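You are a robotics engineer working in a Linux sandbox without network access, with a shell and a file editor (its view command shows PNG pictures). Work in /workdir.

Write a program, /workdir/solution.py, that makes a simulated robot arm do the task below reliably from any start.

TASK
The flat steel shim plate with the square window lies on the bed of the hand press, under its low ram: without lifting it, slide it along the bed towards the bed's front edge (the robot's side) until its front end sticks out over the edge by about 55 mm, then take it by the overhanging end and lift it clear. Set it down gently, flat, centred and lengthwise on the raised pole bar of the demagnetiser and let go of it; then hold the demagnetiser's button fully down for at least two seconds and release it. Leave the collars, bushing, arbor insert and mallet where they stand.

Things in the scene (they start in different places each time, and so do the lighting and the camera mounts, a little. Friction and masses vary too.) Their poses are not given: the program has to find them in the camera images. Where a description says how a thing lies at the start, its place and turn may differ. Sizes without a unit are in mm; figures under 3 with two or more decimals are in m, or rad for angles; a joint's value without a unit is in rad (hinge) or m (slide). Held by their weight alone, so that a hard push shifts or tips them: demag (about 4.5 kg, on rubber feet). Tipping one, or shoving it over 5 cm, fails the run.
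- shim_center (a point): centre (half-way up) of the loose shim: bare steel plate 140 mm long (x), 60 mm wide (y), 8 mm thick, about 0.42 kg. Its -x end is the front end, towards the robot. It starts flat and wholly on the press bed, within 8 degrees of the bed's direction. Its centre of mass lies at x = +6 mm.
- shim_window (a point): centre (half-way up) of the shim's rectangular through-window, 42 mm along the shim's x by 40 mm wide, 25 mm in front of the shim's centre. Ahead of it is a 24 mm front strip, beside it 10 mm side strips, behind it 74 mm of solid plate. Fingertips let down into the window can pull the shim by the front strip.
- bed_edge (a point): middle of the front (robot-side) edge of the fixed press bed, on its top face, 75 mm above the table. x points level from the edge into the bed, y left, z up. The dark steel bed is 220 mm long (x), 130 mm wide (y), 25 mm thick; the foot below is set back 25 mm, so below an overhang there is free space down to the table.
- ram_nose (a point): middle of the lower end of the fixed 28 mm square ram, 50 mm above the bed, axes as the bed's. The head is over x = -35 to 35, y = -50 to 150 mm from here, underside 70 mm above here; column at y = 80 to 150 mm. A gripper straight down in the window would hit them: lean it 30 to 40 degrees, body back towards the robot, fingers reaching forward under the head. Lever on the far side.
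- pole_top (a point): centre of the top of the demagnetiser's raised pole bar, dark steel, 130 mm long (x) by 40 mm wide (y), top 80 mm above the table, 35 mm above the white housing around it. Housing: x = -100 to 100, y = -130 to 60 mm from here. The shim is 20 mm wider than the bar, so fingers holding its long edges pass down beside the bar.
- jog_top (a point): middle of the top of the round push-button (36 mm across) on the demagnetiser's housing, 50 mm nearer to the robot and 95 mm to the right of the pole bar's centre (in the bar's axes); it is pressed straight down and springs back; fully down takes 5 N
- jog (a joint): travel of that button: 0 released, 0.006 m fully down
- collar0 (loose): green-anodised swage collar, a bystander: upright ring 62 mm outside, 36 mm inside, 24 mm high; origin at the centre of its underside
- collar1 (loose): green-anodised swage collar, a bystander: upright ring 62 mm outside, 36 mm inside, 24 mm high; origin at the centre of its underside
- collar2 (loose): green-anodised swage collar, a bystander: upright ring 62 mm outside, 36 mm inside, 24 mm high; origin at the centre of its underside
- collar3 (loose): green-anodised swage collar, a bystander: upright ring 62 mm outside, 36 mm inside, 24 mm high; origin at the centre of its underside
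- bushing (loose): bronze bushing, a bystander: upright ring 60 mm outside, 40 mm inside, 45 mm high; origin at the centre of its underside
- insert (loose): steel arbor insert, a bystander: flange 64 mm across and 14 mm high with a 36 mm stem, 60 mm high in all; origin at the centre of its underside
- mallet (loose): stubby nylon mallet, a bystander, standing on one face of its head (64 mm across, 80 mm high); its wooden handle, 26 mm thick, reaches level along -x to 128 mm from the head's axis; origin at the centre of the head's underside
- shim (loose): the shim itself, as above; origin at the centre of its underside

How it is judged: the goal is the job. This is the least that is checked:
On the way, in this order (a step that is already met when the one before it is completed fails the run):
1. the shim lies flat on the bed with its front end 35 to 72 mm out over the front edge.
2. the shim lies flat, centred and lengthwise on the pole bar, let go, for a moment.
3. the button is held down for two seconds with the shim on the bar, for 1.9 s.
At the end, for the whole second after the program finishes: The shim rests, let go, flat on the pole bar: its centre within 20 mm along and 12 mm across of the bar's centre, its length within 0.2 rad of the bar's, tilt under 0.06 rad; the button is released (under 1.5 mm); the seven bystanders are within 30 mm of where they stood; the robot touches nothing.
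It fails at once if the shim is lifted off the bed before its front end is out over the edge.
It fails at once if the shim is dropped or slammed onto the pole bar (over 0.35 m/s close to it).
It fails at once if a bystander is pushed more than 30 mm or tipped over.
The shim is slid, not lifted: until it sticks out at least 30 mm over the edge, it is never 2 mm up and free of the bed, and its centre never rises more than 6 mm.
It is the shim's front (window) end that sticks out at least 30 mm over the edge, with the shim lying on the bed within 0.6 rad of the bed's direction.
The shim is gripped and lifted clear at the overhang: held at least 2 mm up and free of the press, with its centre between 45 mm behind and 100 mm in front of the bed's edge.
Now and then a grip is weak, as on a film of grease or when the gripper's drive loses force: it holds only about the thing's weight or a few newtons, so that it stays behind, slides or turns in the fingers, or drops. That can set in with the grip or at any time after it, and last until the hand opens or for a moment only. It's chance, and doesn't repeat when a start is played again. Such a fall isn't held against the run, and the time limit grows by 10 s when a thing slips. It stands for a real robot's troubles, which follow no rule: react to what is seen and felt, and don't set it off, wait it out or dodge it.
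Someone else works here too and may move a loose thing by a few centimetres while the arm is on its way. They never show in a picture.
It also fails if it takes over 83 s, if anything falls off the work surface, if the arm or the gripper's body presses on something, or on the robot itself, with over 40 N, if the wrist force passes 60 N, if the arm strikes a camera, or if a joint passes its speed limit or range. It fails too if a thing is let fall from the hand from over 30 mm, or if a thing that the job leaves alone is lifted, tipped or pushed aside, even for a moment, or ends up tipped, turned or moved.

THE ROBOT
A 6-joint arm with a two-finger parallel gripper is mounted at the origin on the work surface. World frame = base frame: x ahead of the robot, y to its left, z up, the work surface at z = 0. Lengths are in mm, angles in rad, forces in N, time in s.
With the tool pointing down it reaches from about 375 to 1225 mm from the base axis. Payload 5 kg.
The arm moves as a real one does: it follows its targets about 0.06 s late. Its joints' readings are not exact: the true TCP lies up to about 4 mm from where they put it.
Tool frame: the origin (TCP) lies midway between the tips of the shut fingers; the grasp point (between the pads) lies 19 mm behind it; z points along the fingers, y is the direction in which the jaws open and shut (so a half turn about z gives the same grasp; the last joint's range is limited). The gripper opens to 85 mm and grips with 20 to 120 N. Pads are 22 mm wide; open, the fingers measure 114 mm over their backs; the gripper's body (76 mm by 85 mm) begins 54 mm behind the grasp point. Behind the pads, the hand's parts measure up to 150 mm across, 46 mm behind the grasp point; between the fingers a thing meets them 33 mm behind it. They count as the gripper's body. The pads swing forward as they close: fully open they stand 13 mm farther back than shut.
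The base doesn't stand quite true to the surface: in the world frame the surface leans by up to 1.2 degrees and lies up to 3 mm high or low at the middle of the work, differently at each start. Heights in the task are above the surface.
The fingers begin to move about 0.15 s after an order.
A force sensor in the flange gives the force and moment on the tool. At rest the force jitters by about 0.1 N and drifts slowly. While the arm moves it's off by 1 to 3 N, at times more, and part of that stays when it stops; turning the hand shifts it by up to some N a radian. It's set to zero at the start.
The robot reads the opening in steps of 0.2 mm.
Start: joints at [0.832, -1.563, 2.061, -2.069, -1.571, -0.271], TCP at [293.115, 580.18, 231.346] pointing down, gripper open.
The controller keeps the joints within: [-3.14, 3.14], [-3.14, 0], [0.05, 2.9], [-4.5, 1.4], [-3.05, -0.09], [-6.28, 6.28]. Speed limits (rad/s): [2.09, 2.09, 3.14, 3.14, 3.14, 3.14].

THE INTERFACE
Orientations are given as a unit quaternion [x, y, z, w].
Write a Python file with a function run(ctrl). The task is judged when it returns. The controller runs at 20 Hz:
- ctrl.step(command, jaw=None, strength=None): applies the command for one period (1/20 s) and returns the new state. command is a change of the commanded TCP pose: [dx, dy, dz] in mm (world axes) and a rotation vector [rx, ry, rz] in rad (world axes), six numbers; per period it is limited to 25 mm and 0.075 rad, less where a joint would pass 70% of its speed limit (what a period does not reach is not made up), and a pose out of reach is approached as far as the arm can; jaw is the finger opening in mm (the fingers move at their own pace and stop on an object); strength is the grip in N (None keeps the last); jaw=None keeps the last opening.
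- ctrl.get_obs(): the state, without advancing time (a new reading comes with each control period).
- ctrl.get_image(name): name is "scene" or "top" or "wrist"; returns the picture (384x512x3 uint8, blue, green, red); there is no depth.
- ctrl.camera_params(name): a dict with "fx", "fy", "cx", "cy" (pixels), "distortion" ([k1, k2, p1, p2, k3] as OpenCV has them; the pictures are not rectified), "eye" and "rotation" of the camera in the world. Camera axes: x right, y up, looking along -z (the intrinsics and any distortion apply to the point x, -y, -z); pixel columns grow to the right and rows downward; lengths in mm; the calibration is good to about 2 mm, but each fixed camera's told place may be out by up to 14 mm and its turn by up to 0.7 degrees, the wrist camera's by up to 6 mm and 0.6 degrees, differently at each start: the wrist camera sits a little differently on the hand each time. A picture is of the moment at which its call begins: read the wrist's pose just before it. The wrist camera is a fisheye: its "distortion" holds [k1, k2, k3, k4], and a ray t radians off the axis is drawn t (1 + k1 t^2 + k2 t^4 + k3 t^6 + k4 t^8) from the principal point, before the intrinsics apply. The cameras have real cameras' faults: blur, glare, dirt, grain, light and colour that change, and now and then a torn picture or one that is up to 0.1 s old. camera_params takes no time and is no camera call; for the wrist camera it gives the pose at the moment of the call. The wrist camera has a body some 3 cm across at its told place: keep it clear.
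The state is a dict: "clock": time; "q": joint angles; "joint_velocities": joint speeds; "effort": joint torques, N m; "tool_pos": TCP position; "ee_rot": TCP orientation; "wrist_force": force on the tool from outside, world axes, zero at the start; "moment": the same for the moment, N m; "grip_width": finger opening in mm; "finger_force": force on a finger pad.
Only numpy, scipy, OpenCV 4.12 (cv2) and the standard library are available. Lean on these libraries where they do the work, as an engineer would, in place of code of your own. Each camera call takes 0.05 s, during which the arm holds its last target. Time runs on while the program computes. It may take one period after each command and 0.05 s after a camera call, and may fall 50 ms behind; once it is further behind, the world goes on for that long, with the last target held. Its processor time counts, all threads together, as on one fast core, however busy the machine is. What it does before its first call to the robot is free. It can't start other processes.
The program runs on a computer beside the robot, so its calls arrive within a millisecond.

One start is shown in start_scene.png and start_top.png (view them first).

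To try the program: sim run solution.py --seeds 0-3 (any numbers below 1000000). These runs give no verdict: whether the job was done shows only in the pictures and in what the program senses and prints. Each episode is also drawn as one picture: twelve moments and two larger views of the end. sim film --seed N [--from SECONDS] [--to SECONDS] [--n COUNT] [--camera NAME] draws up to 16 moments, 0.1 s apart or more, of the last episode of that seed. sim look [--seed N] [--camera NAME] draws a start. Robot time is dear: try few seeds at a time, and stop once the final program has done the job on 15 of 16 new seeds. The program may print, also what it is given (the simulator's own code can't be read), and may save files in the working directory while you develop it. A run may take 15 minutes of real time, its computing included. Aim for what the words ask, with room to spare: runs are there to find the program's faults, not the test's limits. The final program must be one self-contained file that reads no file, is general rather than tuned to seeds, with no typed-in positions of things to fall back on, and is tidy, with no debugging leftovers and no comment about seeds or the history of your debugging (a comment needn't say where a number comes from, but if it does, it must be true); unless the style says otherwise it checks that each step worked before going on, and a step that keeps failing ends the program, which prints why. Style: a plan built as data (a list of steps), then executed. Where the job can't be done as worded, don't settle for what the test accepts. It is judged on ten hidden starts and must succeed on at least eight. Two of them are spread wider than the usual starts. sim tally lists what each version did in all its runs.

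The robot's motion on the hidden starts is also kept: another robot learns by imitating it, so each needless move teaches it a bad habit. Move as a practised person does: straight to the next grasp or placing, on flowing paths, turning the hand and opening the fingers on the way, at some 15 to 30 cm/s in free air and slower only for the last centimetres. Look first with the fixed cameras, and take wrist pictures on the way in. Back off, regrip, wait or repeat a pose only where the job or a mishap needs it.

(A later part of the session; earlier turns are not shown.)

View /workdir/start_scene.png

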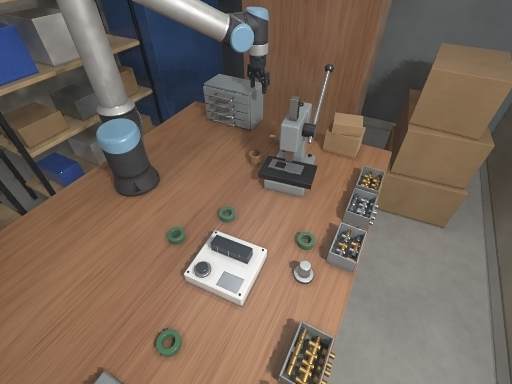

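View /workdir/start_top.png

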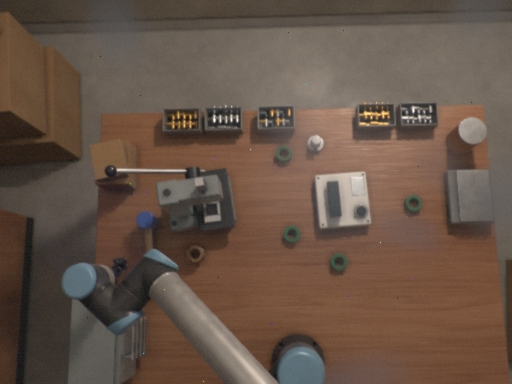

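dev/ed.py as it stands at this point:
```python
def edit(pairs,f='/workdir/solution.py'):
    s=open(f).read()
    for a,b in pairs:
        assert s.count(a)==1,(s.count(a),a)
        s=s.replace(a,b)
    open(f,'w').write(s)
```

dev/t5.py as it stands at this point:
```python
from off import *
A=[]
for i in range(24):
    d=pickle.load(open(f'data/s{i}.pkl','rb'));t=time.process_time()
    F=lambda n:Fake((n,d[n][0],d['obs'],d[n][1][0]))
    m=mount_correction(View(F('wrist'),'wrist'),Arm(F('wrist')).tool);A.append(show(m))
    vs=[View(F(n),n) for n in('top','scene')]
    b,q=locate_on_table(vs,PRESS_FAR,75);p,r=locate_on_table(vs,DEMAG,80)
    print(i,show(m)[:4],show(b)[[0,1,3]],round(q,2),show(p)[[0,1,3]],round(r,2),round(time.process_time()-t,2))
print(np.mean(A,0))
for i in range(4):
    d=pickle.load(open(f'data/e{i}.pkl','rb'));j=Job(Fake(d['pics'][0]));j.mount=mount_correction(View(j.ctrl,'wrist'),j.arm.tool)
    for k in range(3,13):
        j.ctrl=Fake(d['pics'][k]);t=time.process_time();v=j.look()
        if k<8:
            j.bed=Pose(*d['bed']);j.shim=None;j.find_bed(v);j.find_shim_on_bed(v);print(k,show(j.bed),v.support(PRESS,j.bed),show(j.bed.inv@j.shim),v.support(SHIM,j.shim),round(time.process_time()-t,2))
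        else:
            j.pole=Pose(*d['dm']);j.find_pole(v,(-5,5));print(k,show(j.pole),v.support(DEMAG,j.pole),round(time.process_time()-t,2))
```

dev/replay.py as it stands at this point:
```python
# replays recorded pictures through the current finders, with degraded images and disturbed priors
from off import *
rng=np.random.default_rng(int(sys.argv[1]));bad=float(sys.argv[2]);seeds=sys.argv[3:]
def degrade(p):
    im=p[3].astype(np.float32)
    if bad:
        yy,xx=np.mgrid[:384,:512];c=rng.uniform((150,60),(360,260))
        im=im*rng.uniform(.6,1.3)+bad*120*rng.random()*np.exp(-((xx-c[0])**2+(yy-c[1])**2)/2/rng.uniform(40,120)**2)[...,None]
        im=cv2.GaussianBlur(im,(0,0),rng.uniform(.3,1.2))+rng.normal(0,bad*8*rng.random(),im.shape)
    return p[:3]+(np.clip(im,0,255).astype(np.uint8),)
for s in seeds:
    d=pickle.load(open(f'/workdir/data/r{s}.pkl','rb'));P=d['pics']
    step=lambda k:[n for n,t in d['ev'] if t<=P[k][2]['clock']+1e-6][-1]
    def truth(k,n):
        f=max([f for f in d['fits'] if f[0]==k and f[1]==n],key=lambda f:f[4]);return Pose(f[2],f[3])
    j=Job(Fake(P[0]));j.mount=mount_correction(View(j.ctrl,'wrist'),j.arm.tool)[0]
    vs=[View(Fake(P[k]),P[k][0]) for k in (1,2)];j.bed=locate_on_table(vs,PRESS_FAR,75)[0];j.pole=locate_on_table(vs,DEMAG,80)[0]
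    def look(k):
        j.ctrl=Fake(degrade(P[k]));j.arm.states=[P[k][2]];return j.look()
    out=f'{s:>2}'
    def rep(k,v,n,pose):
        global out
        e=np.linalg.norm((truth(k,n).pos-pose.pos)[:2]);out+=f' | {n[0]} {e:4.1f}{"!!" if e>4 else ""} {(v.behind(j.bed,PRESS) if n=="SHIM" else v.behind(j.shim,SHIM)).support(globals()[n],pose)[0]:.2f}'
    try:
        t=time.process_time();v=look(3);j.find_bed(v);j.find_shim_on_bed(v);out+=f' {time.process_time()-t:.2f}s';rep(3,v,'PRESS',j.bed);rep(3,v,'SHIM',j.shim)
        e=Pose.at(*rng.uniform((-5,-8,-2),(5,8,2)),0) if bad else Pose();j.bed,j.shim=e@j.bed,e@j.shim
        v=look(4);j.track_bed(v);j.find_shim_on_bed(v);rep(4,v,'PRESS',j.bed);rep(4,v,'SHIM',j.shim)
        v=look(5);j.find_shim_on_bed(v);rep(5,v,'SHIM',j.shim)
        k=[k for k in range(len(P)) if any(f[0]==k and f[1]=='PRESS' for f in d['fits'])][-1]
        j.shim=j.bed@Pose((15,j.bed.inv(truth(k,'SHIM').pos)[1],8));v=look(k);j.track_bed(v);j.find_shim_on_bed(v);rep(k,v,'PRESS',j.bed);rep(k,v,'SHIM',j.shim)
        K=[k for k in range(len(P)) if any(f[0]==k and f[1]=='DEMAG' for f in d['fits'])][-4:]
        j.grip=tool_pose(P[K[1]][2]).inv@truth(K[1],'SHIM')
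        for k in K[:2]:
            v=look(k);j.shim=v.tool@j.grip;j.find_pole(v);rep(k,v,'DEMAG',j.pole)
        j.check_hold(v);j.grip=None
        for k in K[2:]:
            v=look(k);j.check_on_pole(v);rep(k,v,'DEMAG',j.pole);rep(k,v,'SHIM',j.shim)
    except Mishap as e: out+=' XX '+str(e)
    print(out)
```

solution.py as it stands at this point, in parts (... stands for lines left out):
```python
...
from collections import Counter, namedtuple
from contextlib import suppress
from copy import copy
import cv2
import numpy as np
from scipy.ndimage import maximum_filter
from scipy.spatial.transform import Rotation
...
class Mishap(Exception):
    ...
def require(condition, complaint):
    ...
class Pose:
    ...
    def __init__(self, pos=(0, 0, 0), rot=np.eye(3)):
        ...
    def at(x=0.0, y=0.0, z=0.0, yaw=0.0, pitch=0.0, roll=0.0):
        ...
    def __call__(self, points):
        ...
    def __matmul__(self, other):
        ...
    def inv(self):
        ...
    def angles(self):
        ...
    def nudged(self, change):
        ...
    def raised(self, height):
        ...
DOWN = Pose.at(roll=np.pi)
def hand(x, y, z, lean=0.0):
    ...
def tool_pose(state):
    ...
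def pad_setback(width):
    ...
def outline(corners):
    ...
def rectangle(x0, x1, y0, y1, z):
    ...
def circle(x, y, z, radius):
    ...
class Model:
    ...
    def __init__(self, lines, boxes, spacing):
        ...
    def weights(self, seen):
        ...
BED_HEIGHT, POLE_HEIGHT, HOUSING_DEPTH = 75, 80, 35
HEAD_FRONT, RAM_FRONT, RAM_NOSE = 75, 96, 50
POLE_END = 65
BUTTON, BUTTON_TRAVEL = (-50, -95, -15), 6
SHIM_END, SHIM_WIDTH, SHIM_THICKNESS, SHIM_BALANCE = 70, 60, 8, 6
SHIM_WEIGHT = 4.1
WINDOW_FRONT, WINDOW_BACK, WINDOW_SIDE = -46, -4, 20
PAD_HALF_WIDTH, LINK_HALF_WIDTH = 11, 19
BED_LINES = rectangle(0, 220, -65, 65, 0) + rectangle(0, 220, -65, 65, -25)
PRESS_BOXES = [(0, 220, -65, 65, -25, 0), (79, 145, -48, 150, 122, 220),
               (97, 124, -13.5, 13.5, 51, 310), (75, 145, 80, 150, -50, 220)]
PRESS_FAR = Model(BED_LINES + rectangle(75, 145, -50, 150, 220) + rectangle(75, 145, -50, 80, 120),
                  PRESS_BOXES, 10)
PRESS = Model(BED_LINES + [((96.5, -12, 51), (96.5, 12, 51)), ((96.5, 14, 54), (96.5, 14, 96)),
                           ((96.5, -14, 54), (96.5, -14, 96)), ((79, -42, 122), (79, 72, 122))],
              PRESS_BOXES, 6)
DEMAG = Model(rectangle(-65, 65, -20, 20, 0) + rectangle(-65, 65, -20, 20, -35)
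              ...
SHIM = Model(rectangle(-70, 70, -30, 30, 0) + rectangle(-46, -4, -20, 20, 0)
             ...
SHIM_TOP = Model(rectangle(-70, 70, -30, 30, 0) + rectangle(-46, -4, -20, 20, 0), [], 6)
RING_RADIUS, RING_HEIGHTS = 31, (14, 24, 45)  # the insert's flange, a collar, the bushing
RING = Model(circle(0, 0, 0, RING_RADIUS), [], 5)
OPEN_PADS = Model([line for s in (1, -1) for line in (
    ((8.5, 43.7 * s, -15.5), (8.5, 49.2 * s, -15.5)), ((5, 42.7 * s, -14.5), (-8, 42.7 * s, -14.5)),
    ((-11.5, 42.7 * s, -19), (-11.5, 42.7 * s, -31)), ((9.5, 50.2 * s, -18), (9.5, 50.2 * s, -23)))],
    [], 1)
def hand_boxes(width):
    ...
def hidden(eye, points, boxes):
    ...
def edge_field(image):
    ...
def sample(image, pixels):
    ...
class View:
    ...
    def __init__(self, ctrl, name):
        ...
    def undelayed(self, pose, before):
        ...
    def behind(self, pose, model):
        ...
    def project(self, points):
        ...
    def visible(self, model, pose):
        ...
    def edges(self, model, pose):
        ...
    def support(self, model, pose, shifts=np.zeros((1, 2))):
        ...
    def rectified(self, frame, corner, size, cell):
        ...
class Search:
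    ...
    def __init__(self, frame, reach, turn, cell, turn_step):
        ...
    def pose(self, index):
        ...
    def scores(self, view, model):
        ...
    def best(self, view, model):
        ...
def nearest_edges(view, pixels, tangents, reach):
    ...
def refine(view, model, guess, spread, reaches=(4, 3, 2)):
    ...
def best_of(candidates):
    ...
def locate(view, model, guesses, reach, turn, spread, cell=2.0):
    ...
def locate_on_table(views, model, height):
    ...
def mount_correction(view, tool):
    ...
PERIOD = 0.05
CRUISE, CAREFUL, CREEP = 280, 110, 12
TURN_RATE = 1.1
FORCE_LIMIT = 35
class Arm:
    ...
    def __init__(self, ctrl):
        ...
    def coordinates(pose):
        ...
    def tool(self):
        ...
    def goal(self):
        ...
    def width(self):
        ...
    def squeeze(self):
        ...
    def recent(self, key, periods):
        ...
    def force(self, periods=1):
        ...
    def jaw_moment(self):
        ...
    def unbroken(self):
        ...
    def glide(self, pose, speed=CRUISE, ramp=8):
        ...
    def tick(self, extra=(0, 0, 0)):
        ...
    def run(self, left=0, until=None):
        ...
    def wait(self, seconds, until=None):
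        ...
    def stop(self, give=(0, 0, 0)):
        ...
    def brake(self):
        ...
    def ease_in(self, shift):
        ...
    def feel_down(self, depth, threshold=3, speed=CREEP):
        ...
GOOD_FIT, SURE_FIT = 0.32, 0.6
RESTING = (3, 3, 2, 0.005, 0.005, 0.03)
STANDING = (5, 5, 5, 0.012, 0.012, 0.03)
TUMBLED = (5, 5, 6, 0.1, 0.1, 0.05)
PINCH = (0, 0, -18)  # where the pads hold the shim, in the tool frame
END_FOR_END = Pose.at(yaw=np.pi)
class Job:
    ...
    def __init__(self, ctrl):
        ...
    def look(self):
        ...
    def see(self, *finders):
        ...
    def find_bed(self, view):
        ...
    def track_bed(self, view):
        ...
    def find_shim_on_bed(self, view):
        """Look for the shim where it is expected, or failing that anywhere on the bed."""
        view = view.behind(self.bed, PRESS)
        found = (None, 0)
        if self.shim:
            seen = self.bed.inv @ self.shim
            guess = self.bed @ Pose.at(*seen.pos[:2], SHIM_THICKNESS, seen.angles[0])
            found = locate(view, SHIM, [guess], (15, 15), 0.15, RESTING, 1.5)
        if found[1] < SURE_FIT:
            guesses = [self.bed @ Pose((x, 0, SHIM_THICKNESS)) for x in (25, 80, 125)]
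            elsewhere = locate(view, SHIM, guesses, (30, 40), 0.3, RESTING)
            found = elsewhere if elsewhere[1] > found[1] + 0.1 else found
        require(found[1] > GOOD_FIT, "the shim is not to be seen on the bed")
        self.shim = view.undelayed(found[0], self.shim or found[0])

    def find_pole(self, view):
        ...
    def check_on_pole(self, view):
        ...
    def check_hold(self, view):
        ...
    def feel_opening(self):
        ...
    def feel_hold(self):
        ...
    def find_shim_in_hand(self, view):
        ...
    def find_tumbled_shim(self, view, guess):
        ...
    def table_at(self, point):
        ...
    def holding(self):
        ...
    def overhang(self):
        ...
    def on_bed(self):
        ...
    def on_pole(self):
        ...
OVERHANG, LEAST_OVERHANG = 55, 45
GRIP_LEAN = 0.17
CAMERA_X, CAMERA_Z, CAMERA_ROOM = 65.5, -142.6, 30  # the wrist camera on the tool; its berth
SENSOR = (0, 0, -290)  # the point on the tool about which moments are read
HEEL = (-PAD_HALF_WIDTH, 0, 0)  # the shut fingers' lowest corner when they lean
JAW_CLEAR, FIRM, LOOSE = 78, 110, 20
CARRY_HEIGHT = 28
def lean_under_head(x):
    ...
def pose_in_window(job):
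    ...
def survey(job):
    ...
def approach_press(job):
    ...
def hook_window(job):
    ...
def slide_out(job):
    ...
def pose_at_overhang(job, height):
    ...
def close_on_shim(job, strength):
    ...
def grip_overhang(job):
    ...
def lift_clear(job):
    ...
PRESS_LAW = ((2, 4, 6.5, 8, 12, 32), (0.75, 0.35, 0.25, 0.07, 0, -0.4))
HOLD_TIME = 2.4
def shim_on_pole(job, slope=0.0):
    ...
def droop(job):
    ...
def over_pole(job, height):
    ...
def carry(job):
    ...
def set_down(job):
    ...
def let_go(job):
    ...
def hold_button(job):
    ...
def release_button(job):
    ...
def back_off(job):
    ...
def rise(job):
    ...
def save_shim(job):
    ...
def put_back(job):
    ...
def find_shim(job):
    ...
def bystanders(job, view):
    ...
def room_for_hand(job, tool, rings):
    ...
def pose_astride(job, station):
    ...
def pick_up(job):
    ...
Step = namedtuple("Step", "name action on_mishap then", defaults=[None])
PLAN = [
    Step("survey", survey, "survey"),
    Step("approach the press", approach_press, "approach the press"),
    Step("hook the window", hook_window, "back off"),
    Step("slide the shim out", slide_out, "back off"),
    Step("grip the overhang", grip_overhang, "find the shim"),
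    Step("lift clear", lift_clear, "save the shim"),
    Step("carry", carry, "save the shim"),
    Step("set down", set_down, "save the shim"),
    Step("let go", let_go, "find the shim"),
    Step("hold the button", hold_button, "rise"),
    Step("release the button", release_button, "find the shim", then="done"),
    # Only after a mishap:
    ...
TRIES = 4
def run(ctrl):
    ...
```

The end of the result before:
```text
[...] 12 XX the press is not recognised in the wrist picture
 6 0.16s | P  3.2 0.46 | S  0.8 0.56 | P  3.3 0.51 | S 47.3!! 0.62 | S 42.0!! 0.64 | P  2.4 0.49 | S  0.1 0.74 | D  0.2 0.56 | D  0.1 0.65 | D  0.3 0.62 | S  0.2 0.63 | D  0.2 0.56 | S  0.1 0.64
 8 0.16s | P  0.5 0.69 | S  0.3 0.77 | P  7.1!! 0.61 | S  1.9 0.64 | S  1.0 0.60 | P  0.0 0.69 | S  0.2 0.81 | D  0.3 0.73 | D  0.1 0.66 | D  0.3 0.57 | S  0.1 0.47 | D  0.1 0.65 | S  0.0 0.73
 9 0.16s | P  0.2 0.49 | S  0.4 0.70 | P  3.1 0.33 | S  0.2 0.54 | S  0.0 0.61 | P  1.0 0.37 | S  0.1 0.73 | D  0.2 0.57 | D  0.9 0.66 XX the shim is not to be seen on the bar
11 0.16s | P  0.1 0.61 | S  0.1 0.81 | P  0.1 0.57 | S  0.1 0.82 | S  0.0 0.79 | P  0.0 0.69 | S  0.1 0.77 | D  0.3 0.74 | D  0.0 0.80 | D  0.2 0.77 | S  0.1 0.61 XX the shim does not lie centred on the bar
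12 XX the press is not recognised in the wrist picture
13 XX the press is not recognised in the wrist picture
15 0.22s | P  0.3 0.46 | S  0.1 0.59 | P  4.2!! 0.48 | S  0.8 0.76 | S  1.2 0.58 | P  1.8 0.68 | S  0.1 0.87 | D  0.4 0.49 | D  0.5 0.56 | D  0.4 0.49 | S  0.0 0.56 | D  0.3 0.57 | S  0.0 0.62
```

```bash
cd /workdir; sed -e "s|v=look(4);j.track_bed(v);j.find_shim_on_bed(v);|v=look(4);j.track_bed(v);j.find_shim_on_bed(v);s=='7' and dbg(v);|" -e "s|^for s in seeds:|def dbg(v):\n    im=cv2.resize(j.ctrl.p[3],None,fx=2,fy=2);w=v.behind(j.bed,PRESS);a=im.copy();draw(im,w,SHIM,j.shim,(0,0,255),2);draw(a,w,SHIM,truth(4,'SHIM'),(0,255,0),2);cv2.imwrite('/tmp/a.png',np.hstack([im,a]));print(show(j.bed.inv@j.shim),show(j.bed.inv@truth(4,'SHIM')),w.support(SHIM,truth(4,'SHIM')))\nfor s in seeds:|" dev/replay.py > dev/replay2.py; python3 dev/replay2.py 1 1 $(seq 0 7) | tail -2
```

View /tmp/a.png

```text
[33.25  3.67  8.12  4.7  -0.   -0.  ] [106.91   9.91   8.54   5.3    0.66  -0.29] [0.49]
 7 0.15s | P  0.2 0.61 | S  0.1 0.68 | P  0.1 0.71 | S 73.9!! 0.65 | S 73.6!! 0.67 | P  0.2 0.56 | S  0.1 0.63 | D  0.2 0.79 | D  0.6 0.58 | D  0.3 0.65 | S  0.1 0.50 | D  0.4 0.57 | S  0.1 0.63
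```

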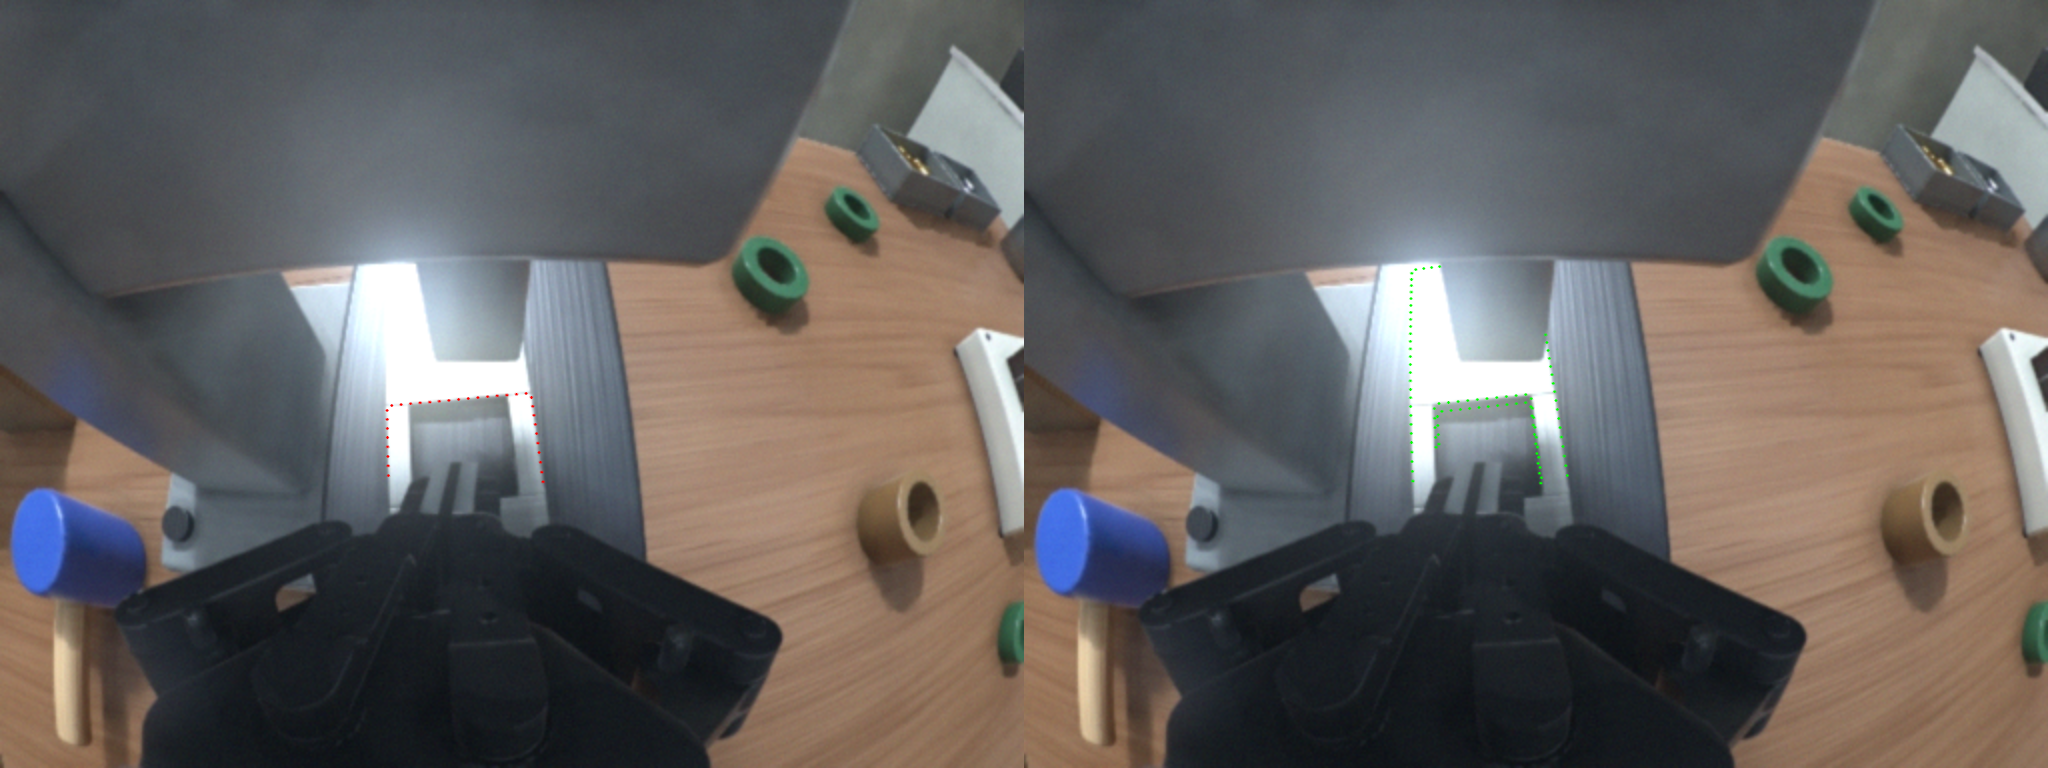

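```bash
cd /workdir/dev; python3 - <<'E'
from ed import edit
edit([
('''            elsewhere = locate(view, SHIM, guesses, (30, 40), 0.3, RESTING)
            found = elsewhere if elsewhere[1] > found[1] + 0.1 else found
''','''            shim, support = locate(view, SHIM, guesses, (30, 40), 0.3, RESTING)
            if support > found[1] + 0.1 and view.visible(SHIM, shim).sum() > 70:  # a glimpse is no proof
                found = shim, support
'''),
])
E
cd ..; for k in 1 2 4; do python3 dev/replay.py $k 1 $(seq 0 17) > /tmp/o$k & done; wait; cat /tmp/o1 /tmp/o2 /tmp/o4 | grep -E -e '[1-9][0-9]\.[0-9]!!' -e XX | cut -c1-150; python3 dev/t5.py 2>&1 | head -25 | cut -c1-110 | awk 'NR%3==0'; sed -n '/- motion$/,$p' solution.py
```

```text
 6 0.16s | P  0.1 0.40 | S  3.1 0.49 | P  0.7 0.63 | S 51.0!! 0.76 | S 42.0!! 0.66 | P  0.2 0.64 | S  0.0 0.80 | D  0.2 0.67 | D  0.1 0.56 | D  0.1 0.
11 0.16s | P  0.1 0.43 | S  0.3 0.74 | P  0.7 0.42 | S  0.3 0.77 | S  0.3 0.83 | P  0.0 0.79 | S  0.0 0.84 | D  0.7 0.72 | D  0.2 0.81 | D  0.3 0.77 |
12 XX the press is not recognised in the wrist picture
 1 XX the press is not recognised in the wrist picture
 6 0.16s | P  0.3 0.46 | S  0.3 0.55 | P  0.7 0.45 | S 51.3!! 0.65 | S 42.0!! 0.71 | P  0.2 0.59 | S  0.0 0.78 | D  0.2 0.63 | D  0.1 0.66 | D  0.1 0.
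 9 XX the press is not recognised in the wrist picture
11 0.16s | P  0.4 0.44 | S  0.4 0.74 | P  0.1 0.53 | S  0.0 0.82 | S  0.1 0.76 | P  0.0 0.75 | S  0.0 0.81 | D  0.6 0.76 | D  0.5 0.60 | D  0.4 0.69 |
12 XX the press is not recognised in the wrist picture
 6 0.16s | P  3.5 0.37 | S  1.8 0.52 | P  2.4 0.49 | S 47.1!! 0.61 | S 42.0!! 0.68 | P  2.6 0.50 | S  0.1 0.80 | D  0.0 0.65 | D  0.1 0.59 | D  0.1 0.
 7 XX the press is not recognised in the wrist picture
11 0.16s | P  0.0 0.56 | S  0.1 0.79 | P  0.5 0.49 | S  0.4 0.81 | S  0.0 0.76 | P  0.0 0.79 | S  0.1 0.83 | D  1.1 0.49 | D  0.3 0.73 | D  0.2 0.69 |
17 XX the press is not recognised in the wrist picture
    m=mount_correction(View(F('wrist'),'wrist'),Arm(F('wrist')).tool);A.append(show(m))
    def show(p): return np.r_[p.pos,np.degrees(p.angles)]
# ---------------------------------------------------------------- motion

PERIOD = 0.05
CRUISE, CAREFUL, CREEP = 280, 110, 12
TURN_RATE = 1.1
FORCE_LIMIT = 35


class Arm:
    """Moves the hand along smooth strokes. Strokes that overlap in time add up, so corners
    are rounded and a corrected goal bends the path instead of starting a new one."""

    def __init__(self, ctrl):
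        self.ctrl = ctrl
        self.states = [ctrl.get_obs()]
        self.sent = self.coordinates(self.tool)
        self.pending = np.zeros((0, 6))
        self.stride = 0.0
        self.jaw = self.strength = None
        self.watch = None  # called after each period of a move

    @staticmethod
    def coordinates(pose):
        return np.r_[pose.pos, (pose @ DOWN).angles]

    @property
    def tool(self):
        return tool_pose(self.states[-1])

    @property
    def goal(self):
        return Pose.at(*(self.sent + self.pending.sum(0))) @ DOWN

    @property
    def width(self):
        return self.states[-1]["grip_width"]

    @property
    def squeeze(self):
        return self.states[-1]["finger_force"]

    def recent(self, key, periods):
        return np.array([state[key] for state in self.states[-periods:]])

    def force(self, periods=1):
        return np.median(self.recent("wrist_force", periods), 0)

    def jaw_moment(self):
        """The moment about the jaws' axis, less the share of the hand's own acceleration."""
        before, middle, after = self.recent("tool_pos", 3)
        acceleration = (before - 2 * middle + after) / PERIOD ** 2 / 1000
        along, across = self.tool.rot.T[:2]
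        return self.states[-1]["moment"] @ across + 0.3 * acceleration @ along

    @property
    def unbroken(self):
        """Whether the last periods followed each other without a pause for a picture."""
        return np.ptp(self.recent("clock", 5)) < 4.5 * PERIOD

    def glide(self, pose, speed=CRUISE, ramp=8):
        """Start a stroke from the present goal to this pose; it speeds up over ramp periods."""
        change = self.coordinates(pose) - self.coordinates(self.goal)
        duration = max(np.linalg.norm(change[:3]) / speed, np.linalg.norm(change[3:]) / TURN_RATE)
        shares = np.convolve(np.ones(int(duration / PERIOD) + 1), np.hanning(ramp + 2)[1:-1])
        stroke = np.outer(shares / shares.sum(), change)
        self.pending = np.pad(self.pending, ((0, max(len(stroke) - len(self.pending), 0)), (0, 0)))
        self.pending[:len(stroke)] += stroke

    def tick(self, extra=(0, 0, 0)):
        """One control period: the next bit of the strokes, plus an extra shift."""
        change = np.r_[extra, 0, 0, 0] + self.pending[:1].sum(0)
        before, after = (Rotation.from_euler("ZYX", c[3:]) for c in (self.sent, self.sent + change))
        self.sent, self.pending = self.sent + change, self.pending[1:]
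        self.states.append(self.ctrl.step(np.r_[change[:3], (after * before.inv()).as_rotvec()],
                                          jaw=self.jaw, strength=self.strength))
        self.stride = max(np.linalg.norm(change[:3]), 0.7 * self.stride)
        if np.linalg.norm(self.sent[:3] - self.tool.pos) > 4 + 1.5 * self.stride:
            self.sent = self.coordinates(self.tool) + change  # the controller cut the move short

    def run(self, left=0, until=None):
        """Move until only left periods of the strokes remain. True if until() cut that short."""
        while len(self.pending) > left:
            self.tick()
            if until and until():
                return True
            if np.linalg.norm(self.force()) > FORCE_LIMIT:
                self.stop(3 * self.force() / np.linalg.norm(self.force()))
                raise Mishap("the hand ran into something")
            if self.watch:
                self.watch()
        return False

    def wait(self, seconds, until=None):
        """Let the strokes go on, or hold still, for this long or until the condition holds."""
        for _ in range(round(seconds / PERIOD)):
            if until and until():
                break
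            self.tick()

    def stop(self, give=(0, 0, 0)):
        """Stop at a contact: take back the part of the move that the arm has yet to make."""
        self.pending = self.pending[:0]
        self.tick(self.tool.pos + give - self.sent[:3])

    def brake(self):
        """Come to rest within two periods."""
        self.pending = self.pending[:2] * np.array([[0.5], [0.15]])[:len(self.pending)]
        self.wait(4 * PERIOD)

    def ease_in(self, shift):
        """Let the strokes run out into a slow drift, at which a picture is sharp and current."""
        self.run(left=2)
        self.glide(Pose(shift) @ self.goal, 25, 3)
        self.run(left=len(self.pending) - 3)

    def feel_down(self, depth, threshold=3, speed=CREEP):
        """Creep on below the present goal until the hand is pushed back. True if it was."""
        self.glide(self.goal.raised(-depth), speed, 3)
        touched = self.run(until=lambda: self.force()[2] - self.force(14)[2] > threshold)
        self.stop()
        return touched


# ---------------------------------------------------------------- what the robot knows

GOOD_FIT, SURE_FIT = 0.32, 0.6
RESTING = (3, 3, 2, 0.005, 0.005, 0.03)
STANDING = (5, 5, 5, 0.012, 0.012, 0.03)
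TUMBLED = (5, 5, 6, 0.1, 0.1, 0.05)
PINCH = (0, 0, -18)  # where the pads hold the shim, in the tool frame
END_FOR_END = Pose.at(yaw=np.pi)


class Job:
    """The arm and the latest poses of the press (bed), the demagnetiser (pole) and the shim.
    While the shim is held, grip is its pose in the tool frame."""

    def __init__(self, ctrl):
        self.ctrl, self.arm = ctrl, Arm(ctrl)
        self.mount = Pose()
        self.bed = self.pole = self.shim = self.grip = None
        self.load = 0.0  # the moment about the jaws' axis that the hand should feel

    def look(self):
        """A wrist picture; its tool attribute is the hand's pose at that moment."""
        state = self.ctrl.get_obs()
        view = View(self.ctrl, "wrist")
        view.tool = tool_pose(state)
        view.pose = view.tool @ self.mount @ view.tool.inv @ view.pose
        view.obstacles = [(view.tool, hand_boxes(state["grip_width"]))]
        view.climb = view.tool.pos[2] - self.arm.recent("tool_pos", 3)[0, 2]
        return view

    def see(self, *finders):
        """Apply the finders to one wrist picture, and to further ones if that was spoilt."""
        for looks_left in (2, 1, 0):
            view = self.look()
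            try:
                for finder in finders:
                    finder(view)
                return
            except Mishap:
                if not looks_left:
                    raise
                self.arm.tick()

    def find_bed(self, view):
        bed, support = locate(view, PRESS, [self.bed.raised(z) for z in (-6, 0, 6)], (48, 48), 0.11,
                              STANDING, 3)
        require(support > GOOD_FIT, "the press is not recognised in the wrist picture")
        self.bed = bed

    def track_bed(self, view):
        """Correct the press's pose from close by, and the shim's with it, if enough of it shows."""
        bed, support = locate(view.behind(self.shim, SHIM), PRESS, [self.bed], (20, 26), 0.08, STANDING)
        if support > GOOD_FIT:
            bed = view.undelayed(bed, self.bed)
            self.bed, self.shim = bed, bed @ self.bed.inv @ self.shim

    def find_shim_on_bed(self, view):
        """Look for the shim where it is expected, or failing that anywhere on the bed."""
        view = view.behind(self.bed, PRESS)
        found = (None, 0)
        if self.shim:
            seen = self.bed.inv @ self.shim
            guess = self.bed @ Pose.at(*seen.pos[:2], SHIM_THICKNESS, seen.angles[0])
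            found = locate(view, SHIM, [guess], (15, 15), 0.15, RESTING, 1.5)
        if found[1] < SURE_FIT:
            guesses = [self.bed @ Pose((x, 0, SHIM_THICKNESS)) for x in (25, 80, 125)]
            shim, support = locate(view, SHIM, guesses, (30, 40), 0.3, RESTING)
            if support > found[1] + 0.1 and view.visible(SHIM, shim).sum() > 70:  # a glimpse is no proof
                found = shim, support
        require(found[1] > GOOD_FIT, "the shim is not to be seen on the bed")
        self.shim = view.undelayed(found[0], self.shim or found[0])

    def find_pole(self, view):
        view = view.behind(view.tool @ self.grip if self.grip else self.shim, SHIM)
        found = locate(view, DEMAG, [self.pole], (70, 70), 0.25, STANDING, 3)
        if found[1] < SURE_FIT:
            found = best_of([found, locate(view, DEMAG, [self.pole.raised(z) for z in (-7, 7)], (70, 70),
                                           0.25, STANDING, 3)])
        require(found[1] > GOOD_FIT, "the demagnetiser is not recognised in the wrist picture")
        self.pole = view.undelayed(found[0], self.pole)

    def check_on_pole(self, view):
        """See that the shim lies flat, centred and lengthwise on the bar."""
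        guess = self.pole @ Pose((0, 0, SHIM_THICKNESS))
        shim, support = locate(view, SHIM, [guess, guess @ END_FOR_END], (30, 24), 0.3,
                               (3, 3, 3, 0.02, 0.02, 0.03))
        require(support > GOOD_FIT, "the shim is not to be seen on the bar")
        self.shim = shim
        self.find_pole(view)
        self.shim = view.undelayed(shim, guess)
        require(self.on_pole, "the shim does not lie centred on the bar")

    def check_hold(self, view):
        """See that the shim still sits in the fingers as it did."""
        require(self.holding, "the shim has dropped out of the fingers")
        shim = refine(view, SHIM, view.tool @ self.grip, (2, 2, 2, 0.02, 0.03, 0.02))
        slip = self.grip.inv @ view.tool.inv @ shim
        require(view.support(SHIM, shim)[0] > GOOD_FIT and np.linalg.norm(slip.pos) < 7
                and abs(slip.angles[1]) < 0.075, "the shim has slipped in the fingers")

    def feel_opening(self):
        require(self.holding, "the shim has dropped out of the fingers")

    def feel_hold(self):
        """The shim's weight makes a negative moment, which shrinks if it turns or slides."""
        self.feel_opening()
        require(not self.arm.unbroken or -0.25 < self.arm.jaw_moment() - self.load < 0.13,
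                "the load on the hand has changed")

    def find_shim_in_hand(self, view):
        """Measure how the shim has turned and slid between the pads: from level to hanging."""
        self.feel_opening()
        held = view.tool @ self.grip
        pinch = Pose(view.tool(PINCH), held.rot)
        heavy_end = np.sign(SHIM_BALANCE - held.inv(pinch.pos)[0])
        pitch = np.arctan2(-held.rot[2, 0], held.rot[2, 2])
        guesses = [pinch @ Pose.at(pitch=heavy_end * droop - pitch) @ pinch.inv @ held
                   for droop in np.arange(-0.3, 1.65, 0.1)]
        shim, support = locate(view, SHIM, guesses, (30, 0), 0, (4, 1, 5, 0.005, 0.06, 0.005), 1.5)
        require(support > GOOD_FIT, "the shim is not to be seen in the fingers")
        self.shim, self.grip = shim, view.tool.inv @ shim

    def find_tumbled_shim(self, view, guess):
        """The shim's pose near a guess, flat or leaning on something, and its support."""
        view = view.behind(self.bed, PRESS).behind(self.pole, DEMAG)
        found = locate(view, SHIM, [guess], (36, 36), 0.15, TUMBLED)
        if found[1] < 0.75:
            level = Pose.at(*guess.pos, guess.angles[0])
            guesses = [level @ Pose.at(pitch=pitch, roll=roll)
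                       for pitch in (-0.5, -0.25, 0, 0.25, 0.5) for roll in (-0.35, 0, 0.35)]
            found = best_of([found, locate(view, SHIM, guesses, (24, 24), 0.15, TUMBLED)])
        return found

    def table_at(self, point):
        """A level frame on the table below the point; its height is judged from the nearer machine."""
        frame, height = min((self.bed, BED_HEIGHT), (self.pole, POLE_HEIGHT),
                            key=lambda pair: np.linalg.norm(pair[0].pos - point))
        return Pose(frame((*frame.inv(point)[:2], -height)))

    @property
    def holding(self):
        return self.grip is not None and self.arm.width > SHIM_WIDTH - 6

    @property
    def overhang(self):
        return -self.bed.inv(self.shim((-SHIM_END, 0, 0)))[0]

    @property
    def on_bed(self):
        lying = self.bed.inv @ self.shim
        return ((np.abs(lying.pos - (100, 0, SHIM_THICKNESS)) < (110, 60, 7)).all()
                and (np.abs(lying.angles) < (0.6, 0.1, 0.1)).all())

    @property
    def on_pole(self):
        lying = self.pole.inv @ self.shim
        return ((np.abs(lying.pos - (0, 0, SHIM_THICKNESS)) < (12, 7, 12)).all()
                and (np.abs(np.sin(lying.angles)) < (0.1, 0.08, 0.08)).all())


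# ---------------------------------------------------------------- at the press

OVERHANG, LEAST_OVERHANG = 55, 45
GRIP_LEAN = 0.17
CAMERA_X, CAMERA_Z, CAMERA_ROOM = 65.5, -142.6, 30  # the wrist camera on the tool; its berth
SENSOR = (0, 0, -290)  # the point on the tool about which moments are read
HEEL = (-PAD_HALF_WIDTH, 0, 0)  # the shut fingers' lowest corner when they lean
JAW_CLEAR, FIRM, LOOSE = 78, 110, 20
CARRY_HEIGHT = 28


def lean_under_head(x):
    """The least lean that keeps the wrist camera off the press's head and the finger links off
    its ram, the heel standing on the bed at x."""
    leans = np.arange(GRIP_LEAN, 1.05, 0.01)
    cos, sin = np.cos(leans), np.sin(leans)
    camera_gap = HEAD_FRONT - x - (PAD_HALF_WIDTH + CAMERA_X) * cos - CAMERA_Z * sin
    link_gap = (RAM_FRONT - x) * cos + RAM_NOSE * sin - PAD_HALF_WIDTH - LINK_HALF_WIDTH
< truncated lines 316-373 >
...""Pull on the window's front wall, the hand coming upright as it leaves the head."""
    arm = job.arm
    _, y, z = job.bed.inv(arm.goal(HEEL))
    wall = SHIM_END + WINDOW_FRONT - OVERHANG
    arm.glide(job.bed @ hand(wall, y, z, GRIP_LEAN) @ Pose(HEEL).inv, CAREFUL)
    free = arm.force()[2]
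    while arm.run(until=lambda: arm.force()[2] - free > 8):
        arm.tick((0, 0, 0.5))  # the fingertips rub on the bed
    job.shim = job.bed @ Pose((SHIM_END - OVERHANG, y, SHIM_THICKNESS))
    job.see(job.track_bed, job.find_shim_on_bed)
    if 30 < job.overhang < OVERHANG - 6:
        arm.glide(Pose(job.bed.rot[:, 0] * (job.overhang - OVERHANG)) @ arm.goal, CAREFUL, 6)
        arm.run()
        job.see(job.track_bed, job.find_shim_on_bed)
    require(job.overhang > LEAST_OVERHANG, f"the shim sticks out by only {job.overhang:.0f} mm")


def pose_at_overhang(job, height):
    """The tool pose with the pads astride the overhanging end, clear of the bed's edge."""
    return job.shim @ hand(job.overhang - SHIM_END - 22, 0, height, GRIP_LEAN) @ Pose(PINCH).inv


def close_on_shim(job, strength):
    """Close the fingers on the shim's long edges, which centres it between them."""
    arm = job.arm
    arm.jaw, arm.strength, job.load = 0, strength, arm.jaw_moment()
    arm.wait(0.8, until=lambda: arm.squeeze > strength / 2 or arm.width < SHIM_WIDTH - 6)
    require(abs(arm.width - SHIM_WIDTH) < 6, "the fingers have not closed on the shim's edges")
    require(arm.squeeze > strength / 2, "the grip is weak")
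    job.grip = arm.tool.inv @ job.shim
    job.grip.pos[1] = 0


def grip_overhang(job):
    arm = job.arm
    arm.jaw = JAW_CLEAR
    arm.glide(pose_at_overhang(job, 28), 150)
    arm.run(left=1)
    job.see(job.find_shim_on_bed)
    arm.wait(1, until=lambda: arm.width > SHIM_WIDTH - 22)
    arm.glide(pose_at_overhang(job, -SHIM_THICKNESS / 2), CAREFUL)
    free = arm.force(4)[2]
    if arm.run(left=2, until=lambda: arm.force()[2] - free > 8):
        arm.stop((0, 0, 2))
        raise Mishap("a finger has landed on something")
    close_on_shim(job, FIRM)


def lift_clear(job):
    arm = job.arm
    arm.glide(arm.goal.raised(CARRY_HEIGHT), CAREFUL, 7)
    arm.wait(2 * PERIOD)
    arm.strength = FIRM
    arm.run(left=3)
    lever = arm.tool.rot @ (job.grip((SHIM_BALANCE, 0, 0)) - SENSOR) / 1000
    expected = job.load + np.cross(lever, (0, 0, -SHIM_WEIGHT)) @ arm.tool.rot[:, 1]
    job.load = arm.jaw_moment()
    require(abs(job.load - expected) < 0.2, "the hand does not carry the shim's weight")
    job.see(job.check_hold)


# ---------------------------------------------------------------- at the demagnetiser

# Button force against downward travel per period: slow before the stop, settle at 12 N.
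PRESS_LAW = ((2, 4, 6.5, 8, 12, 32), (0.75, 0.35, 0.25, 0.07, 0, -0.4))
HOLD_TIME = 2.4


def shim_on_pole(job, slope=0.0):
    """The held shim's pose on the bar, or sloping up from where it rests against the bar's end."""
    end = np.copysign(POLE_END, slope)
    way_round = END_FOR_END if job.grip.rot[1, 1] > 0 else Pose()
    return (job.pole @ Pose.at(end, pitch=slope)
            @ Pose((12 * np.sin(slope) - end, 0, SHIM_THICKNESS)) @ way_round)


def droop(job):
    """How far the shim has turned in the fingers from a level hold; zero if it has not."""
    fingers = (job.pole.inv @ shim_on_pole(job) @ job.grip.inv).rot[:, 2]
    lean = np.arctan2(fingers[0], -fingers[2])
    return 0.0 if -0.06 < lean < GRIP_LEAN + 0.06 else lean - np.clip(lean, 0, GRIP_LEAN)


def over_pole(job, height):
    """The tool pose that holds the shim at this height above its place on the bar.
    A drooping shim is held higher, and a little beyond the bar's end."""
    slope = droop(job)
    clear = job.pole.rot @ (10 * np.sin(slope) ** 3, 0, height * (1 + abs(np.sin(slope))))
    return Pose(clear) @ shim_on_pole(job, slope) @ job.grip.inv


def carry(job):
    arm = job.arm
    hanging = abs(droop(job)) > 0.6
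    speed = 150 if hanging else CRUISE
    arm.watch = job.feel_opening if hanging else job.feel_hold
    aim = over_pole(job, CARRY_HEIGHT + 4)
    climb = aim.pos[2] - arm.goal.pos[2]
    if climb > 28:
        arm.glide(arm.goal.raised(climb), 150)
        arm.run(left=3)
    way = aim.pos - arm.goal.pos
    aim.pos -= way * 30 / max(np.linalg.norm(way), 30)  # the wrist camera decides the last stretch
    start, end = job.bed.inv(arm.goal.pos), job.bed.inv(aim.pos)
    beside = -110  # keep in front of the press's head until the hand has passed it
    if start[1] > beside > end[1]:
        via = start + (end - start) * (start[1] - beside) / (start[1] - end[1])
        via[0] = min(via[0], 5)
        arm.glide(Pose(job.bed(via), arm.goal.rot), speed, 10)
        arm.run(left=9)
    arm.glide(aim, speed, 10)
    arm.run(left=3)
    job.see(job.find_pole)
    arm.glide(over_pole(job, 23), 130, 6)
    arm.ease_in((0, 0, -6))
    job.see(job.find_shim_in_hand if hanging else job.check_hold, job.find_pole)


def set_down(job):
    arm = job.arm
    slope = droop(job)
    arm.watch = job.feel_opening
    if np.linalg.norm((over_pole(job, 17).pos - arm.goal.pos)[:2]) > 5:
        arm.glide(over_pole(job, 17), CAREFUL, 5)  # line up before the fingertips pass the bar
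        arm.run(left=3)
    arm.glide(over_pole(job, 4), 60, 5)
    arm.run(left=2)
    if slope:  # swing the hand down about the bar's end; the shim pivots in an eased grip
        arm.strength = LOOSE
        pinch = job.grip.inv(PINCH)
        for share in np.linspace(1, 0, int(abs(slope) / 0.15) + 2)[1:]:
            pivot = shim_on_pole(job, share * slope)(pinch) + (0, 0, 7 * (1 - share))
            arm.glide(Pose(pivot - arm.goal(PINCH)) @ arm.goal, 60, 4)
            arm.run(left=3)
    require(arm.feel_down(16, 6 if slope else 3), "the shim does not meet the bar")
    job.shim = shim_on_pole(job)


def let_go(job):
    arm = job.arm
    arm.jaw, job.grip = JAW_CLEAR, None
    arm.wait(1, until=lambda: arm.width > SHIM_WIDTH + 3)
    arm.glide(arm.goal.raised(40), 150, 7)
    arm.run(left=3)
    job.see(job.check_on_pole)


def hold_button(job):
    arm = job.arm
    x, y, top = BUTTON
    arm.jaw = 0
    arm.glide(job.pole @ hand(x, y, 28), 200)
    arm.run(left=6)
    arm.glide(job.pole @ hand(x, y, top + 4), CAREFUL)
    arm.run(left=2)
    free, held = arm.force(7)[2], 0
    for _ in range(round((HOLD_TIME + 3) / PERIOD)):
        push = arm.force()[2] - free
        sunk = top - job.pole.inv(arm.tool.pos)[2]
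        require(sunk < BUTTON_TRAVEL + 7, "the fingertips have missed the button")
        held = held + PERIOD if push > 8 and sunk > BUTTON_TRAVEL - 4.5 else 0
        if held > HOLD_TIME:
            return
        arm.tick((0, 0, -np.interp(push, *PRESS_LAW)))
    raise Mishap("the button does not go fully down")


def release_button(job):
    arm = job.arm
    arm.glide(arm.goal.raised(45), 150)
    arm.run()
    job.see(job.check_on_pole)


# ---------------------------------------------------------------- after a mishap

def back_off(job):
    """Draw the fingers back along their length, away from the press."""
    job.arm.glide(job.arm.goal @ Pose((0, 0, -35)), CAREFUL)
    job.arm.run(left=5)
    job.grip = None


def rise(job):
    job.arm.glide(job.pole @ hand(*job.pole.inv(job.arm.goal.pos)[:2], 30), CAREFUL)
    job.arm.run()
    job.see(job.check_on_pole)


def save_shim(job):
    """Decide what to do with a shim that has slipped but may still be between the fingers."""
    arm = job.arm
    arm.wait(0.35)
    if not job.holding:
        return "find the shim"
    job.load = arm.jaw_moment()
    job.see(job.find_shim_in_hand)
    x, y, z = job.bed.inv(job.shim((SHIM_END, 0, 0)))
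    if x > 20 and abs(y) < 65 and z > -5 and job.bed.inv(arm.tool.pos)[0] < 10:
        return "put it back"
    if job.on_pole:
        return "let go"
    gap = over_pole(job, CARRY_HEIGHT).pos - arm.goal.pos
    if np.linalg.norm(gap[:2]) < 10:
        return "set down"
    if gap[2] > 10 and droop(job):  # its end may rest on something, and will sink as it is lifted
        arm.glide(arm.goal.raised(gap[2] + 10), CAREFUL)
        arm.run()
        return "save the shim"
    return "carry"


def put_back(job):
    """Lay the shim back at the bed's edge, pivoting in an eased grip, to take a fresh one."""
    arm = job.arm
    arm.strength, arm.watch = LOOSE, job.feel_opening
    y = np.clip(job.bed.inv(job.shim.pos)[1], -30, 30)
    place = job.bed(job.grip.inv(PINCH) + (SHIM_END - OVERHANG, y, SHIM_THICKNESS + 5))
    arm.glide(Pose(place - arm.goal(PINCH)) @ arm.goal, 60)
    arm.run(left=2)
    arm.feel_down(7, 5)


def find_shim(job):
    """Open the hand, draw it up and look for the shim on the table and on both machines."""
    arm = job.arm
    arm.jaw, job.grip = JAW_CLEAR, None
    arm.wait(1, until=lambda: arm.width > SHIM_WIDTH + 3 or arm.width < SHIM_WIDTH - 10)
    table = job.table_at(arm.tool.pos)
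    arm.glide(Pose.at(*table((0, 0, 120)), arm.sent[3]) @ hand(0, 0, 0, GRIP_LEAN), 150)
    arm.run()
    found = (None, 0)
    for camera, reach in (("wrist", 200), ("scene", 300), ("top", 300)):
        view = job.look() if camera == "wrist" else View(job.ctrl, camera)
        for height in (BED_HEIGHT + 10, SHIM_THICKNESS, POLE_HEIGHT - HOUSING_DEPTH + SHIM_THICKNESS, 28):
            guess = Search(table.raised(height), (reach, reach), np.pi, 3, 0.07).best(view, SHIM_TOP)
            found = best_of([found, job.find_tumbled_shim(view, guess)])
            if found[1] > 0.75:
                break
        if found[1] > 0.6:
            break
    require(found[1] > GOOD_FIT, "the shim is not to be found")
    job.shim = found[0]
    if job.on_bed:
        return "grip the overhang" if job.overhang > LEAST_OVERHANG else "approach the press"
    return "hold the button" if job.on_pole else "pick it up"


def bystanders(job, view):
    """Places on the table near the shim where a round thing stands."""
    places = []
    for height in RING_HEIGHTS:
        search = Search(job.table_at(job.shim.pos).raised(height), (150, 150), 0, 3, 1)
        scores = search.scores(view, RING)
        places += [search.pose(i).pos for i in np.argwhere((scores > 0.5) & (scores == maximum_filter(scores, 9)))]
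    return np.reshape(places, (-1, 3))


def room_for_hand(job, tool, rings):
    """The open hand's least distance from the machines and the bystanders."""
    parts = tool([(x, s * y, z) for s in (1, -1) for x in (-15, 15) for y, z in ((50, -12), (56, -45), (75, -65))]
                 + [(CAMERA_X + 15, 10, CAMERA_Z), (0, 45, -220), (0, -45, -220), (45, 0, -220), (-45, 0, -220)])
    gaps = [np.linalg.norm(np.maximum(np.maximum(box[:, 0] - points, points - box[:, 1]), 0), axis=1).min()
            for points, model in ((job.bed.inv(parts), PRESS), (job.pole.inv(parts), DEMAG))
            for box in model.boxes if box[2, 1] > points[:, 2].min() + 12]
    for ring in rings:
        low = parts[parts[:, 2] < ring[2] + 25]
        gaps.extend(np.linalg.norm(low[:, :2] - ring[:2], axis=1) - RING_RADIUS)
    return min(gaps, default=np.inf)


def pose_astride(job, station):
    """The tool pose with the open fingertips at the shim's underside, this far along it."""
    along = job.shim.rot[:, 0] @ job.pole.rot[:, 0] > 0
    return job.shim @ Pose.at(station, 0, 0, 0 if along else np.pi) @ hand(0, 0, -SHIM_THICKNESS - pad_setback(JAW_CLEAR))


def pick_up(job):
    """Take the shim by its long edges from wherever it lies, as near its middle as there is room."""
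    arm = job.arm
    above = pose_astride(job, SHIM_BALANCE).pos
    above[2] = job.table_at(above).pos[2] + 110
    above = Pose.at(*above, (pose_astride(job, 0) @ DOWN).angles[0]) @ hand(-20, 0, 0)
    require(room_for_hand(job, above, []) > 0, "the shim lies too close to the press")
    arm.glide(above)
    arm.run()
    view = job.look()
    job.shim, support = job.find_tumbled_shim(view, job.shim)
    require(support > GOOD_FIT, "the shim is not where it seemed to be")
    rings = bystanders(job, view)
    grasps = [pose_astride(job, SHIM_BALANCE + shift) for shift in (0, -15, 15, -30, 30, -45, 45, -60)]
    grasp = max(grasps, key=lambda tool: min(room_for_hand(job, tool, rings), 10))
    require(room_for_hand(job, grasp, rings) > -3, "there is no room for the fingers beside the shim")
    arm.glide(grasp @ Pose((0, 0, -45)), 150)
    arm.run(left=6)
    arm.glide(grasp @ Pose((0, 0, -6)), 60)
    arm.run(left=2)
    swing = pad_setback(JAW_CLEAR) - pad_setback(SHIM_WIDTH - 3)
    if arm.feel_down(11, speed=CREEP / 2):  # leave room for the pads to swing forward as they close
        arm.glide(arm.goal.raised(swing + 1.2), CAREFUL, 4)
        arm.run()
    close_on_shim(job, LOOSE)  # a firm grip would press the shim into its support
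    lift_clear(job)


# ---------------------------------------------------------------- the plan

# A step's action raises Mishap if its check fails; the run then goes on at on_mishap. Otherwise
# it goes on at the step the action names, if it names one, or else at the next in the list.
Step = namedtuple("Step", "name action on_mishap then", defaults=[None])

PLAN = [
    Step("survey", survey, "survey"),
    Step("approach the press", approach_press, "approach the press"),
    Step("hook the window", hook_window, "back off"),
    Step("slide the shim out", slide_out, "back off"),
    Step("grip the overhang", grip_overhang, "find the shim"),
    Step("lift clear", lift_clear, "save the shim"),
    Step("carry", carry, "save the shim"),
    Step("set down", set_down, "save the shim"),
    Step("let go", let_go, "find the shim"),
    Step("hold the button", hold_button, "rise"),
    Step("release the button", release_button, "find the shim", then="done"),
    # Only after a mishap:
    Step("back off", back_off, "back off", then="approach the press"),
    Step("rise", rise, "find the shim", then="hold the button"),
    Step("save the shim", save_shim, "save the shim"),
    Step("put it back", put_back, "find the shim", then="find the shim"),
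    Step("find the shim", find_shim, "find the shim"),
    Step("pick it up", pick_up, "find the shim", then="carry"),
]
TRIES = 4


def run(ctrl):
    job, failures = Job(ctrl), Counter()
    names = [step.name for step in PLAN]
    name = names[0]
    while name != "done":
        index = names.index(name)
        step = PLAN[index]
        job.arm.watch = None
        try:
            name = step.action(job) or step.then or names[index + 1]
        except Mishap as mishap:
            job.arm.brake()
            failures[step.name] += 1
            if failures[step.name] == TRIES:
                print(f"Giving up: '{step.name}' failed {TRIES} times, last because {mishap}.")
                return
            print(f"'{step.name}' failed because {mishap}; going on with '{step.on_mishap}'.")
            name = step.on_mishap
    print("Done: the shim lies on the pole bar and the button has been held and released.")
```

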